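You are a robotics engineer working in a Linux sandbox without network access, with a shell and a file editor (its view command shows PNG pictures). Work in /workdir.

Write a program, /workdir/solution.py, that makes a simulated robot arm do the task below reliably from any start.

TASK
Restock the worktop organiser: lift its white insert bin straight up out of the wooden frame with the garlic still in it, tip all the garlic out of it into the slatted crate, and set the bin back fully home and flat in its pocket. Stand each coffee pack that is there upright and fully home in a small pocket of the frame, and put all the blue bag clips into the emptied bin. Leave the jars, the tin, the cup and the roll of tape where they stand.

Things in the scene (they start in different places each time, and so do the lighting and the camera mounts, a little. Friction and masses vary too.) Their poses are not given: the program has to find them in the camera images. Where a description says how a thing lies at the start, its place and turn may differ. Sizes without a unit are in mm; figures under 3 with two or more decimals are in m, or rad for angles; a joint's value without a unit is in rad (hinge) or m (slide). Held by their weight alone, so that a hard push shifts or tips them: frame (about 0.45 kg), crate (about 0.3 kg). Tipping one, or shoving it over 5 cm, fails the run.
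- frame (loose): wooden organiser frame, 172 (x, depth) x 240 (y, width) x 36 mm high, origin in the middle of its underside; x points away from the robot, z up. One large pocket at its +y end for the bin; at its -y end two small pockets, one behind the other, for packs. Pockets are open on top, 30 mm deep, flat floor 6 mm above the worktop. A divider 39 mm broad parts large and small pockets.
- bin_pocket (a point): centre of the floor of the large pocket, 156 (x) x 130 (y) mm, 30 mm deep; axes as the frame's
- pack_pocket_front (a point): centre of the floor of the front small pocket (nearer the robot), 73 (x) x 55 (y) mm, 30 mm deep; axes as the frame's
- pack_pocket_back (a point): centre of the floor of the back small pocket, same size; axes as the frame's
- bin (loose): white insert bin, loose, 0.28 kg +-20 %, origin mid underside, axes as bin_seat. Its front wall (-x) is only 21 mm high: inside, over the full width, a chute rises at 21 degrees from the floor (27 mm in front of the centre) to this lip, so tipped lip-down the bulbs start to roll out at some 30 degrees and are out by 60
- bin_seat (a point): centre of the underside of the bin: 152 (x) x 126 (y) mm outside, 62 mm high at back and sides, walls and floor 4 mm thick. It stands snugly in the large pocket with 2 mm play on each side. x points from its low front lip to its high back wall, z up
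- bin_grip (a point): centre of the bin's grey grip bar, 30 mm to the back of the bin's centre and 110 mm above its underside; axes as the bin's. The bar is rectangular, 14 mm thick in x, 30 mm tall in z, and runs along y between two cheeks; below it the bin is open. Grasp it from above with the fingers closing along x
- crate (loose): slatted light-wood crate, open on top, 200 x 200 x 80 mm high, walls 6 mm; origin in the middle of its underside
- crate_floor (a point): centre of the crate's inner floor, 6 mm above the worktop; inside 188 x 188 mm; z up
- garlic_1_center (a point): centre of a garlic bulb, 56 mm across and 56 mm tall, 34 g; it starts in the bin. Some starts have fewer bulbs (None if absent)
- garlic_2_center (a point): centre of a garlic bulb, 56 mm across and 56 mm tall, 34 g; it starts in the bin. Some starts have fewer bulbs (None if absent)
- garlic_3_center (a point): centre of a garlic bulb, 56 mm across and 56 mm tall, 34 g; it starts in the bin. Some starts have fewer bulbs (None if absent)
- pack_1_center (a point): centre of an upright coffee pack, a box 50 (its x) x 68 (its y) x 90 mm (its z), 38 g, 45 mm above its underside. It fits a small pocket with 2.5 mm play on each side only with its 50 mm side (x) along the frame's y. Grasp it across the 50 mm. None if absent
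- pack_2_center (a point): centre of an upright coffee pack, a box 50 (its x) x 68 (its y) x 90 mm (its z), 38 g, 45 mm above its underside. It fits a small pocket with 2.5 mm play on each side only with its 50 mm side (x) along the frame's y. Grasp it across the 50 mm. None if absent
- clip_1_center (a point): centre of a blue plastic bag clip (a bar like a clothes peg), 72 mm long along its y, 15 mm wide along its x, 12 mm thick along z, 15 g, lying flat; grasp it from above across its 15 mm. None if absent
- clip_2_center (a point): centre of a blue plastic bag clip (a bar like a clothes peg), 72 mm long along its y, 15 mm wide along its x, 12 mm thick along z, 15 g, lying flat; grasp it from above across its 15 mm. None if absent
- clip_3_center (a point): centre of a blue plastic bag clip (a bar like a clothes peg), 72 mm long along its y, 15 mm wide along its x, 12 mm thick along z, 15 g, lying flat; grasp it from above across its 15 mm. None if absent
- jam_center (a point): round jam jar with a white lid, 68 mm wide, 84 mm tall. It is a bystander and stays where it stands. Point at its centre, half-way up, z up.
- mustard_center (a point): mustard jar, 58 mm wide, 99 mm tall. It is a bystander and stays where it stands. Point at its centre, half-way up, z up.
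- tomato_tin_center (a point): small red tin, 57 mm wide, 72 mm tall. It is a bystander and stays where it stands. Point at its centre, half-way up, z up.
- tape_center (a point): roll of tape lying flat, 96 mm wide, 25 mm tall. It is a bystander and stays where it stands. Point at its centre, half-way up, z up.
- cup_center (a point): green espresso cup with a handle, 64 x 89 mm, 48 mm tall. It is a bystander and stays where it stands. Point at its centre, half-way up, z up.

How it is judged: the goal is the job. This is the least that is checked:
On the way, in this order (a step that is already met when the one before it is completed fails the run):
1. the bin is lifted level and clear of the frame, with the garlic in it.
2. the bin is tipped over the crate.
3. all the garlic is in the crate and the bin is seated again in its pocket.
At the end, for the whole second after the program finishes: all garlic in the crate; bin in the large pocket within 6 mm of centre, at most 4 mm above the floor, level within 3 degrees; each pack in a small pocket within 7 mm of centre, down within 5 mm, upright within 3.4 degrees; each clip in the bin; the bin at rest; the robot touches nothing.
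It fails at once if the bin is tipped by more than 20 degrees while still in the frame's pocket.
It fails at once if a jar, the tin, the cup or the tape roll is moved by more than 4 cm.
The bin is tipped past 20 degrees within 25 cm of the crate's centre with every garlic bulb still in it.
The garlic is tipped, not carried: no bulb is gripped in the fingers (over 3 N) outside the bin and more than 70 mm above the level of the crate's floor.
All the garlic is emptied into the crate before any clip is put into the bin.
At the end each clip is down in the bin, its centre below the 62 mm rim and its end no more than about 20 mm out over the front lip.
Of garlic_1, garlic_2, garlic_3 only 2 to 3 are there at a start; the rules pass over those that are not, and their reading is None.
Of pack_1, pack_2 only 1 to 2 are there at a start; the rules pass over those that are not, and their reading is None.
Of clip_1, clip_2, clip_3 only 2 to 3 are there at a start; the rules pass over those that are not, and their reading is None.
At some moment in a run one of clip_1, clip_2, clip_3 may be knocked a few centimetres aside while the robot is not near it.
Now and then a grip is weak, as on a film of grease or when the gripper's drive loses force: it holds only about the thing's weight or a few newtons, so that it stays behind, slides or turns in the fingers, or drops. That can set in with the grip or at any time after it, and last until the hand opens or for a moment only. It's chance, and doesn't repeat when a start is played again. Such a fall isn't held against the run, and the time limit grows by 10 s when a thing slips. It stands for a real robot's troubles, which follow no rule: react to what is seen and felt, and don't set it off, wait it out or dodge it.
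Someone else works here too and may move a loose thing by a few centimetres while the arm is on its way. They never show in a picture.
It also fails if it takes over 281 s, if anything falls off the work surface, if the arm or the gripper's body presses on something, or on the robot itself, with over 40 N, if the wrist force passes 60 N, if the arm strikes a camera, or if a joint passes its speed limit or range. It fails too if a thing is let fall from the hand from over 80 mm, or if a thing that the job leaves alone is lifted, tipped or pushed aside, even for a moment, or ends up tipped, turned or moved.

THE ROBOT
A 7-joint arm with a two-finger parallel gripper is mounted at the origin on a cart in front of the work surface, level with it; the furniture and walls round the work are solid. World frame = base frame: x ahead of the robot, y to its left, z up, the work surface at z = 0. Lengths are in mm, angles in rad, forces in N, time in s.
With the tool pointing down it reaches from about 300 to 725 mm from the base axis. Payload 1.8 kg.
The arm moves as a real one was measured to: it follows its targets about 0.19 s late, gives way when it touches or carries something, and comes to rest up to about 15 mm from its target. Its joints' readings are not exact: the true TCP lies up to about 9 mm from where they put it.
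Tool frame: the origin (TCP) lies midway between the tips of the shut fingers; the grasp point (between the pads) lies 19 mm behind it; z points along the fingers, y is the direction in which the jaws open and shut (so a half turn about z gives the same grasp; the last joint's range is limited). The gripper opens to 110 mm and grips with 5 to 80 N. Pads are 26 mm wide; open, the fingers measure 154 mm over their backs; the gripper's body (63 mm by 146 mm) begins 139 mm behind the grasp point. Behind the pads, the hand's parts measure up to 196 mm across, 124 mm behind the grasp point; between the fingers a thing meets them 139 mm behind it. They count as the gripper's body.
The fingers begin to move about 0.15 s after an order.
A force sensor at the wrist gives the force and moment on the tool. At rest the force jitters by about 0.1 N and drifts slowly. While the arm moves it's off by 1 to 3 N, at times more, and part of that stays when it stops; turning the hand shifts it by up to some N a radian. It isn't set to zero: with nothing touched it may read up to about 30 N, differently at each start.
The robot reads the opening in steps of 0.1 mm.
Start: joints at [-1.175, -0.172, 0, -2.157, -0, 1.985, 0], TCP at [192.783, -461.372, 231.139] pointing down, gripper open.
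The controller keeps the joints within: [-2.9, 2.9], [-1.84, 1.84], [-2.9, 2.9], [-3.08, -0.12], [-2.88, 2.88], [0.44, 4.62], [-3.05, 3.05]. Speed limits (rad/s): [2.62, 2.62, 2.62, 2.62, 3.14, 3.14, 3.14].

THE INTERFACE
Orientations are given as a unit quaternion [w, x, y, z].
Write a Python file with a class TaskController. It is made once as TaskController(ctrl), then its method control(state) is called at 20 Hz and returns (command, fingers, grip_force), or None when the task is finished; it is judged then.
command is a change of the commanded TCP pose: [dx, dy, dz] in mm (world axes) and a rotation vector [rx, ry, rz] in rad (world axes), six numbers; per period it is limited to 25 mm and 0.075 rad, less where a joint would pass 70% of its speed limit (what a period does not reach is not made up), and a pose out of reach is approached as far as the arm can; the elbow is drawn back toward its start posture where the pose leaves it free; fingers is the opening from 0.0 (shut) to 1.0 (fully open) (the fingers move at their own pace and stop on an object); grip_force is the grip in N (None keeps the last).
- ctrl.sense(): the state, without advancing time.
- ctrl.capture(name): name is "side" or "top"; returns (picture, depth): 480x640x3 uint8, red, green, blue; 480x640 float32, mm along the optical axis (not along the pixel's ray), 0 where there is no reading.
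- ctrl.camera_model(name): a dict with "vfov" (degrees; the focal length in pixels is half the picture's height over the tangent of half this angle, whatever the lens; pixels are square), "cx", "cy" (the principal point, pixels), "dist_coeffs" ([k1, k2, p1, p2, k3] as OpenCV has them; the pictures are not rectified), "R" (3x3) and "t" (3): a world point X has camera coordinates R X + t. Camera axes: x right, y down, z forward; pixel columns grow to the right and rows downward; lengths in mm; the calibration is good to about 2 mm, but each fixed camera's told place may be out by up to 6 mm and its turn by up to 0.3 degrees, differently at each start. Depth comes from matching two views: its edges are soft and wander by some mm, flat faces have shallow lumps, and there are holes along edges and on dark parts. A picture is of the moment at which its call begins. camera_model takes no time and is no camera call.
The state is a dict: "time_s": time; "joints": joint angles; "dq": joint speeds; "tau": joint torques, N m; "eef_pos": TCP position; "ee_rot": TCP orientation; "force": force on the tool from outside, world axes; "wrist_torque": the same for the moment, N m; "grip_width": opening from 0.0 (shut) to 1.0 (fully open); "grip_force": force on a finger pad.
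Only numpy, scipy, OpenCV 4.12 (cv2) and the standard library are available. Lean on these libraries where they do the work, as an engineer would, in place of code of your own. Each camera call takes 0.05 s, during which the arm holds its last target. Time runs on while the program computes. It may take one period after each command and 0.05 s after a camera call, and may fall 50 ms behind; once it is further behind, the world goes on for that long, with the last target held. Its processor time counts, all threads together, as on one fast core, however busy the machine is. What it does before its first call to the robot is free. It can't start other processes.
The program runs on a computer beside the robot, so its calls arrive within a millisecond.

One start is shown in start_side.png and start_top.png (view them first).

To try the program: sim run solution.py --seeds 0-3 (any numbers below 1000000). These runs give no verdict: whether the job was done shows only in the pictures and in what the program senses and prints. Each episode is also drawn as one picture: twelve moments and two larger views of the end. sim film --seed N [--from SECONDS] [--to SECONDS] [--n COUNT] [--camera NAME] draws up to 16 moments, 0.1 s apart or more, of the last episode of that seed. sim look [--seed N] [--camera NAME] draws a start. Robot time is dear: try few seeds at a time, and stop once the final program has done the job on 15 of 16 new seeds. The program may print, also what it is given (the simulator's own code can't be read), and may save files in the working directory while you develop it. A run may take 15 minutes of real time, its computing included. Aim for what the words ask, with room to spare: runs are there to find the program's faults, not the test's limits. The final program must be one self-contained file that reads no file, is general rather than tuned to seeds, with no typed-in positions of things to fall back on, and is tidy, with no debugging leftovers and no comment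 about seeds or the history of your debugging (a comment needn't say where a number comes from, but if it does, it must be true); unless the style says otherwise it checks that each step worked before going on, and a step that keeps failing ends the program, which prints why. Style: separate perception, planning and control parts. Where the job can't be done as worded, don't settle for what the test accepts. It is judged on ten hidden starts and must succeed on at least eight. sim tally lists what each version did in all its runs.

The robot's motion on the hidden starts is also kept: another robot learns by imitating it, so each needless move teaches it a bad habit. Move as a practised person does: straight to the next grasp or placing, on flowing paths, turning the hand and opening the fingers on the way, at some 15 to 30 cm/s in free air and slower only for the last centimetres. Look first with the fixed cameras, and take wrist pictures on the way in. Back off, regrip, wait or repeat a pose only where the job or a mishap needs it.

View /workdir/start_side.png

View /workdir/start_top.png

```bash
cd /workdir; ls -la; sim --help; sim run --help; sim film --help; sim look --help; nproc; python3 -c "import cv2,scipy,numpy;print(cv2.__version__,scipy.__version__,numpy.__version__)"; python3 -c "import matplotlib"
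```

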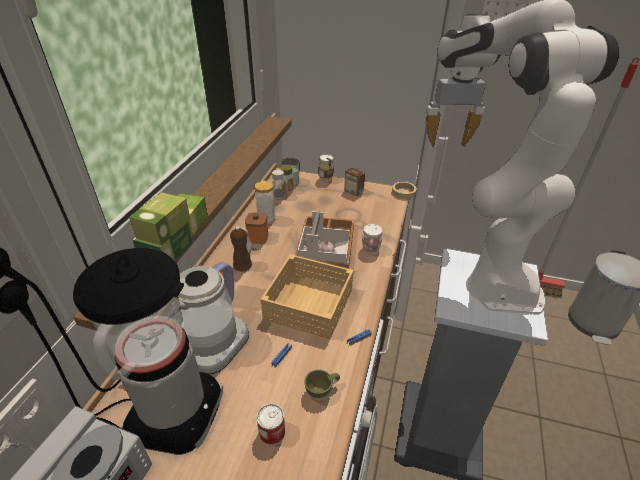

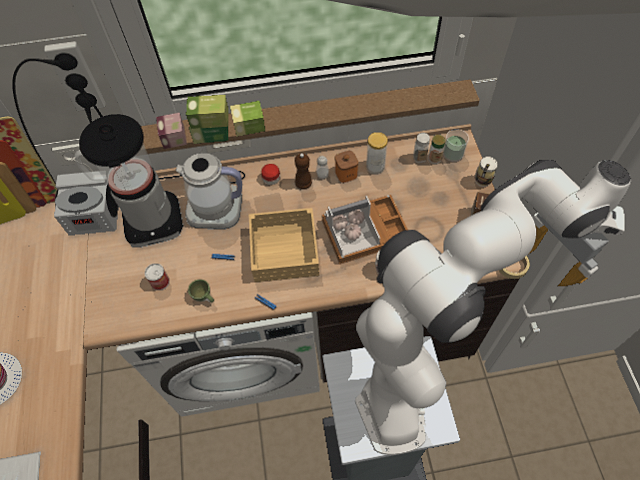

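```text
total 896
drwxr-xr-x  3 agent agent   4096 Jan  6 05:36 .
drwxr-xr-x 23 root  root    4096 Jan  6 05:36 ..
drwxr-xr-x  2 agent agent   4096 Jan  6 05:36 pics
-rw-r--r--  1 agent agent 448002 Jan  1  1970 start_side.png
-rw-r--r--  1 agent agent 451404 Jan  1  1970 start_top.png
usage: sim [-h] {run,look,film,tally} ...

positional arguments:
  {run,look,film,tally}

options:
  -h, --help            show this help message and exit
usage: sim run [-h] [--seeds SEEDS] [--film] program

positional arguments:
  program

options:
  -h, --help     show this help message and exit
  --seeds SEEDS
  --film
usage: sim film [-h] [--seed SEED] [--from START] [--to STOP] [--n N]
                [--camera CAMERA]

options:
  -h, --help       show this help message and exit
  --seed SEED
  --from START
  --to STOP
  --n N
  --camera CAMERA
usage: sim look [-h] [--seed SEED] [--camera CAMERA]

options:
  -h, --help       show this help message and exit
  --seed SEED
  --camera CAMERA
4
4.12.0 1.16.1 2.3.5
Traceback (most recent call last):
  File "<string>", line 1, in <module>
    import matplotlib
ModuleNotFoundError: No module named 'matplotlib'
```

```bash
cd /workdir; mkdir -p data; cat > dump.py <<'E'
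import numpy as np, pickle, os, time
class TaskController:
    def __init__(s, ctrl):
        s.c=ctrl
    def control(s, st):
        d={'st':st}
        for n in ('side','top'):
            d[n]=[s.c.capture(n) for _ in range(3)]
            d[n+'_m']=s.c.camera_model(n)
        key='%.3f'%d['top_m']['t'][0]
        print(key); print(d['top_m'],d['side_m'],st)
        pickle.dump(d,open('/workdir/data/start_%s.pkl'%key,'wb'))
        return None
E
time sim run dump.py --seeds 0-7; ls data pics; sim tally
```

```text
seed 0: ran (1.6 s)
  peaks (forces smoothed over 0.04 s; joint_speed as a share of its limit): {'wrist_N': 0.06, 'joint_speed': 0.0}
  printed:
    175.667
    {'vfov': 45.2750378320669, 'cx': 329.8889976364435, 'cy': 235.09617637124813, 'dist_coeffs': array([-0.01279283,  0.        ,  0.        ,  0.        ,  0.        ]), 'R': array([[-0.15920806, -0.98723958,  0.0032868 ],
           [-0.8397439 ,  0.13366993, -0.5262723 ],
           [ 0.5191175 , -0.08654686, -0.85030975]]), 't': array([ 175.66719932,  460.39671682, 1554.24298366])} {'vfov': 57.64639211716355, 'cx': 322.58271272153354, 'cy': 243.3478425506875, 'dist_coeffs': array([0.0002892, 0.       , 0.       , 0.       , 0.       ]), 'R': array([[-0.96994431, -0.2430942 , -0.0106415 ],
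           [-0.14558544,  0.61481587, -0.77511697],
           [ 0.19496901, -0.75027105, -0.63172814]]), 't': array([ 488.22830137,   99.50546826, 1347.42002653])} {'time_s': 0.0, 'joints': array([-1.17500546e+00, -1.72474317e-01,  1.65775343e-04, -2.15576322e+00,
           -1.40031773e-07,  1.98525945e+00,  1.93983214e-05]), 'dq': array([-0.00248788, -0.0007193 , -0.00194706, -0.00014034,  0.00116299,
            0.00360659,  0.00083347]), 'tau': array([-2.41042613e-02, -2.67846294e+01, -1.65125983e-01,  2.48858740e+01,
            7.61739514e-01,  2.56500821e+00,  4.23159479e-03]), 'eef_pos': array([ 193.07138618, -461.86511885,  231.98126164]), 'ee_rot': array([ 5.57940064e-04,  8.32366973e-01, -5.54224008e-01,  8.12199802e-04]), 'force': array([  5.76749126,  11.19020026, -18.75028808]), 'wrist_torque': array([ 0.34509463, -0.00734764,  0.10003781]), 'grip_force': 0.0, 'grip_width': 0.9995294117647058}
seed 1: ran (1.6 s)
  peaks (forces smoothed over 0.04 s; joint_speed as a share of its limit): {'wrist_N': 0.06, 'joint_speed': 0.0}
  printed:
    174.789
    {'vfov': 45.2750378320669, 'cx': 329.8889976364435, 'cy': 235.09617637124813, 'dist_coeffs': array([-0.01279283,  0.        ,  0.        ,  0.        ,  0.        ]), 'R': array([[-0.19558391, -0.98059951, -0.01309677],
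           [-0.84091724,  0.17456516, -0.5122355 ],
           [ 0.50458412, -0.08917172, -0.85874517]]), 't': array([ 174.78942967,  427.29742486, 1557.68535335])} {'vfov': 57.64639211716355, 'cx': 322.58271272153354, 'cy': 243.3478425506875, 'dist_coeffs': array([0.0002892, 0.       , 0.       , 0.       , 0.       ]), 'R': array([[-0.97425476, -0.22537297, -0.00588909],
           [-0.14061299,  0.6278531 , -0.76552496],
           [ 0.17622612, -0.74498826, -0.64337924]]), 't': array([ 484.22030752,   92.60157914, 1372.42402784])} {'time_s': 0.0, 'joints': array([-1.17499306e+00, -1.72462950e-01,  1.48478209e-04, -2.15577557e+00,
            3.36367326e-06,  1.98529226e+00, -5.11718357e-06]), 'dq': array([-0.00211623,  0.00022456,  0.00290185,  0.00205833,  0.00148202,
            0.00167743,  0.0015616 ]), 'tau': array([-2.31913886e-02, -2.67778367e+01, -1.61860513e-01,  2.48939599e+01,
            7.67790311e-01,  2.56761706e+00,  4.12524033e-03]), 'eef_pos': array([ 193.07236826, -461.87013535,  231.97263478]), 'ee_rot': array([ 5.57900643e-04,  8.32372087e-01, -5.54216319e-01,  8.17688830e-04]), 'force': array([  1.69543765, -10.59302238,  -4.83299388]), 'wrist_torque': array([ 0.02576933, -0.00745683,  0.0105604 ]), 'grip_force': 0.0, 'grip_width': 0.9995294117647058}
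seed 2: ran (1.6 s)
  peaks (forces smoothed over 0.04 s; joint_speed as a share of its limit): {'wrist_N': 0.06, 'joint_speed': 0.0}
  printed:
    176.834
    {'vfov': 45.2750378320669, 'cx': 329.8889976364435, 'cy': 235.09617637124813, 'dist_coeffs': array([-0.01279283,  0.        ,  0.        ,  0.        ,  0.        ]), 'R': array([[-0.18341138, -0.98288853, -0.0170414 ],
           [-0.83852805,  0.16547367, -0.51912346],
           [ 0.5130604 , -0.08092346, -0.85452936]]), 't': array([ 176.83362812,  445.83546364, 1583.60000206])} {'vfov': 57.64639211716355, 'cx': 322.58271272153354, 'cy': 243.3478425506875, 'dist_coeffs': array([0.0002892, 0.       , 0.       , 0.       , 0.       ]), 'R': array([[-0.96959503, -0.24385174, -0.02053793],
           [-0.14227833,  0.63002093, -0.76343336],
           [ 0.19910388, -0.73729909, -0.64555999]]), 't': array([ 520.53065658,   88.83323148, 1352.79104256])} {'time_s': 0.0, 'joints': array([-1.17497636e+00, -1.72462526e-01,  1.56455339e-04, -2.15576438e+00,
           -1.01305315e-05,  1.98530221e+00,  3.14869719e-06]), 'dq': array([ 0.00163796,  0.0012386 ,  0.00168087, -0.00199319,  0.00116828,
            0.00038063,  0.00077597]), 'tau': array([-2.42268031e-02, -2.67840716e+01, -1.72012650e-01,  2.48857999e+01,
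            7.63600430e-01,  2.56546922e+00, -3.11571853e-03]), 'eef_pos': array([ 193.08321349, -461.87448209,  231.97860357]), 'ee_rot': array([ 5.69339940e-04,  8.32378095e-01, -5.54207278e-01,  8.22515895e-04]), 'force': array([ -0.43028094,  -4.09820009, -16.07105167]), 'wrist_torque': array([ 0.10702133, -0.23662933,  0.05629452]), 'grip_force': 0.0, 'grip_width': 0.9995294117647058}
seed 3: ran (1.6 s)
  peaks (forces smoothed over 0.04 s; joint_speed as a share of its limit): {'wrist_N': 0.06, 'joint_speed': 0.0}
  printed:
    165.522
    {'vfov': 45.2750378320669, 'cx': 329.8889976364435, 'cy': 235.09617637124813, 'dist_coeffs': array([-0.01279283,  0.        ,  0.        ,  0.        ,  0.        ]), 'R': array([[-0.16386291, -0.98647825, -0.00310004],
           [-0.84563534,  0.14208448, -0.51450255],
           [ 0.50798604, -0.08168638, -0.85748325]]), 't': array([ 165.52170253,  451.2903987 , 1574.2623052 ])} {'vfov': 57.64639211716355, 'cx': 322.58271272153354, 'cy': 243.3478425506875, 'dist_coeffs': array([0.0002892, 0.       , 0.       , 0.       , 0.       ]), 'R': array([[-0.95769412, -0.28698321,  0.02150847],
           [-0.20168362,  0.61596686, -0.76151727],
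           [ 0.20529416, -0.73363852, -0.64778765]]), 't': array([ 500.93313865,  111.10616729, 1350.25450173])} {'time_s': 0.0, 'joints': array([-1.17498839e+00, -1.72464758e-01,  1.44067261e-04, -2.15576579e+00,
            2.00568427e-05,  1.98528572e+00,  7.05972709e-06]), 'dq': array([ 3.11315780e-04,  1.74019801e-03, -3.43769464e-04, -1.40144509e-03,
           -6.30396247e-05, -1.79813168e-03,  4.44539859e-04]), 'tau': array([-1.73305037e-02, -2.67811709e+01, -1.68466288e-01,  2.48795965e+01,
            7.63423834e-01,  2.56941184e+00,  5.54289319e-03]), 'eef_pos': array([ 193.07775242, -461.87013744,  231.97759106]), 'ee_rot': array([ 5.52618538e-04,  8.32366940e-01, -5.54224045e-01,  8.24240443e-04]), 'force': array([ 5.25905817, -0.06024109,  0.41476851]), 'wrist_torque': array([-0.00615315, -0.07148116,  0.03690881]), 'grip_force': 0.0, 'grip_width': 0.9995294117647058}
seed 4: ran (1.6 s)
  peaks (forces smoothed over 0.04 s; joint_speed as a share of its limit): {'wrist_N': 0.06, 'joint_speed': 0.0}
  printed:
    174.597
    {'vfov': 45.2750378320669, 'cx': 329.8889976364435, 'cy': 235.09617637124813, 'dist_coeffs': array([-0.01279283,  0.        ,  0.        ,  0.        ,  0.        ]), 'R': array([[-0.19814328, -0.98006463, -0.01457929],
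           [-0.83173274,  0.17598727, -0.52654453],
           [ 0.51861344, -0.09220518, -0.85002253]]), 't': array([ 174.5966747 ,  453.21783203, 1546.11635021])} {'vfov': 57.64639211716355, 'cx': 322.58271272153354, 'cy': 243.3478425506875, 'dist_coeffs': array([0.0002892, 0.       , 0.       , 0.       , 0.       ]), 'R': array([[-0.96044853, -0.2776569 ,  0.02110135],
           [-0.19148382,  0.60354344, -0.77399565],
           [ 0.20216965, -0.74742355, -0.63283921]]), 't': array([ 500.95949597,  136.72315101, 1362.17767315])} {'time_s': 0.0, 'joints': array([-1.17499013e+00, -1.72462428e-01,  1.52952933e-04, -2.15575584e+00,
            5.95094095e-06,  1.98528488e+00, -1.98555608e-05]), 'dq': array([-0.00068118, -0.00079534, -0.00100901,  0.00045906,  0.00091171,
           -0.00076084,  0.00043795]), 'tau': array([-2.17891465e-02, -2.67895689e+01, -1.70948539e-01,  2.48870456e+01,
            7.60333778e-01,  2.57441159e+00, -4.76123454e-03]), 'eef_pos': array([ 193.07859273, -461.87380928,  231.98105956]), 'ee_rot': array([ 5.60513173e-04,  8.32377910e-01, -5.54207563e-01,  8.23050617e-04]), 'force': array([-13.04427463,  -1.05543273,  -3.96613975]), 'wrist_torque': array([-0.04998726,  0.35430919,  0.10477801]), 'grip_force': 0.0, 'grip_width': 0.9995294117647058}
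seed 5: ran (1.6 s)
  peaks (forces smoothed over 0.04 s; joint_speed as a share of its limit): {'wrist_N': 0.06, 'joint_speed': 0.0}
  printed:
    169.354
    {'vfov': 45.2750378320669, 'cx': 329.8889976364435, 'cy': 235.09617637124813, 'dist_coeffs': array([-0.01279283,  0.        ,  0.        ,  0.        ,  0.        ]), 'R': array([[-0.17917655, -0.98377973, -0.00855576],
           [-0.83425963,  0.15654221, -0.52868271],
           [ 0.52144668, -0.08758982, -0.84877641]]), 't': array([ 169.35380494,  454.60073424, 1583.02974804])} {'vfov': 57.64639211716355, 'cx': 322.58271272153354, 'cy': 243.3478425506875, 'dist_coeffs': array([0.0002892, 0.       , 0.       , 0.       , 0.       ]), 'R': array([[-0.97498017, -0.22161619, -0.01731854],
           [-0.13180393,  0.63907613, -0.75776608],
           [ 0.1790011 , -0.73652425, -0.65229644]]), 't': array([ 499.47680509,   68.25068623, 1352.51624886])} {'time_s': 0.0, 'joints': array([-1.17498746e+00, -1.72475580e-01,  1.49727876e-04, -2.15578470e+00,
            8.30709489e-06,  1.98526929e+00, -2.36121636e-05]), 'dq': array([-0.00119294, -0.00191961,  0.00093064, -0.00017996,  0.00105723,
           -0.00345718, -0.00103559]), 'tau': array([-1.89559537e-02, -2.67912187e+01, -1.64722977e-01,  2.48764699e+01,
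            7.59108030e-01,  2.56378228e+00,  7.00356817e-03]), 'eef_pos': array([ 193.07270115, -461.85849118,  231.97259447]), 'ee_rot': array([ 5.50715852e-04,  8.32378562e-01, -5.54206611e-01,  8.10776654e-04]), 'force': array([  2.60439595, -13.1778177 ,  -2.56086111]), 'wrist_torque': array([-0.8879289 , -0.09747613, -0.38802757]), 'grip_force': 0.0, 'grip_width': 0.9995294117647058}
seed 6: ran (1.6 s)
  peaks (forces smoothed over 0.04 s; joint_speed as a share of its limit): {'wrist_N': 0.06, 'joint_speed': 0.0}
  printed:
    139.830
    {'vfov': 45.2750378320669, 'cx': 329.8889976364435, 'cy': 235.09617637124813, 'dist_coeffs': array([-0.01279283,  0.        ,  0.        ,  0.        ,  0.        ]), 'R': array([[-0.12936021, -0.9915099 ,  0.01319264],
           [-0.85105352,  0.10418758, -0.51463857],
           [ 0.50889473, -0.0778014 , -0.85730572]]), 't': array([ 139.82975977,  446.64120333, 1584.39497657])} {'vfov': 57.64639211716355, 'cx': 322.58271272153354, 'cy': 243.3478425506875, 'dist_coeffs': array([0.0002892, 0.       , 0.       , 0.       , 0.       ]), 'R': array([[-0.96537048, -0.26087871, -0.0014597 ],
           [-0.17011575,  0.63372837, -0.75461843],
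           [ 0.19778894, -0.72823804, -0.65616224]]), 't': array([ 499.09226072,   87.65821368, 1357.69699525])} {'time_s': 0.0, 'joints': array([-1.17500657e+00, -1.72477617e-01,  1.49279886e-04, -2.15577111e+00,
           -1.42524427e-05,  1.98530007e+00, -2.15235195e-06]), 'dq': array([ 0.00022119, -0.0009943 , -0.00065325,  0.00064705,  0.00045424,
           -0.00091612,  0.00067864]), 'tau': array([-1.60286587e-02, -2.67781887e+01, -1.64836096e-01,  2.48870925e+01,
            7.56106536e-01,  2.56895104e+00, -6.17247960e-04]), 'eef_pos': array([ 193.06422465, -461.88015319,  231.98278116]), 'ee_rot': array([ 5.72140392e-04,  8.32369689e-01, -5.54219897e-01,  8.24387010e-04]), 'force': array([-5.8846571 , 14.85801043,  1.66265424]), 'wrist_torque': array([ 0.46393087,  0.23340554, -0.44314391]), 'grip_force': 0.0, 'grip_width': 0.9995294117647058}
seed 7: ran (1.6 s)
  peaks (forces smoothed over 0.04 s; joint_speed as a share of its limit): {'wrist_N': 0.06, 'joint_speed': 0.0}
  printed:
    171.867
    {'vfov': 45.2750378320669, 'cx': 329.8889976364435, 'cy': 235.09617637124813, 'dist_coeffs': array([-0.01279283,  0.        ,  0.        ,  0.        ,  0.        ]), 'R': array([[-0.21796678, -0.97588457, -0.01182306],
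           [-0.82988912,  0.19170613, -0.52395879],
           [ 0.51358985, -0.10439378, -0.85166155]]), 't': array([ 171.86718005,  443.52629499, 1551.22716748])} {'vfov': 57.64639211716355, 'cx': 322.58271272153354, 'cy': 243.3478425506875, 'dist_coeffs': array([0.0002892, 0.       , 0.       , 0.       , 0.       ]), 'R': array([[-0.96122322, -0.27525299,  0.01690285],
           [-0.18737993,  0.60692895, -0.77235096],
           [ 0.20233308, -0.74556894, -0.63497109]]), 't': array([ 491.50222981,  122.21091281, 1325.57595854])} {'time_s': 0.0, 'joints': array([-1.17500203e+00, -1.72462005e-01,  1.46637175e-04, -2.15578946e+00,
            6.05092594e-06,  1.98527331e+00, -2.80430354e-06]), 'dq': array([ 0.00016869,  0.00055637,  0.00224345, -0.00159691,  0.00087351,
            0.00074257, -0.00051379]), 'tau': array([-1.01664394e-02, -2.67887817e+01, -1.76133303e-01,  2.48933784e+01,
            7.59834345e-01,  2.55770543e+00,  4.73083940e-03]), 'eef_pos': array([ 193.06325132, -461.86026869,  231.96389994]), 'ee_rot': array([ 5.47384335e-04,  8.32368172e-01, -5.54222230e-01,  8.04392386e-04]), 'force': array([  3.11605044, -10.44125267,   1.16867384]), 'wrist_torque': array([-0.24980587, -0.08263141, -0.10268884]), 'grip_force': 0.0, 'grip_width': 0.9995294117647058}
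8 run
data:
start_139.830.pkl
start_165.522.pkl
start_169.354.pkl
start_171.867.pkl
start_174.597.pkl
start_174.789.pkl
start_175.667.pkl
start_176.834.pkl

pics:
version 1, dump.py: 8 runs, on seeds 0-7; peak wrist force 0 N, highest fall 0 mm, largest shift of a thing to be left alone 0 mm
The program as it stands hasn't run.

real	0m25.369s
user	0m0.017s
sys	0m0.022s
```

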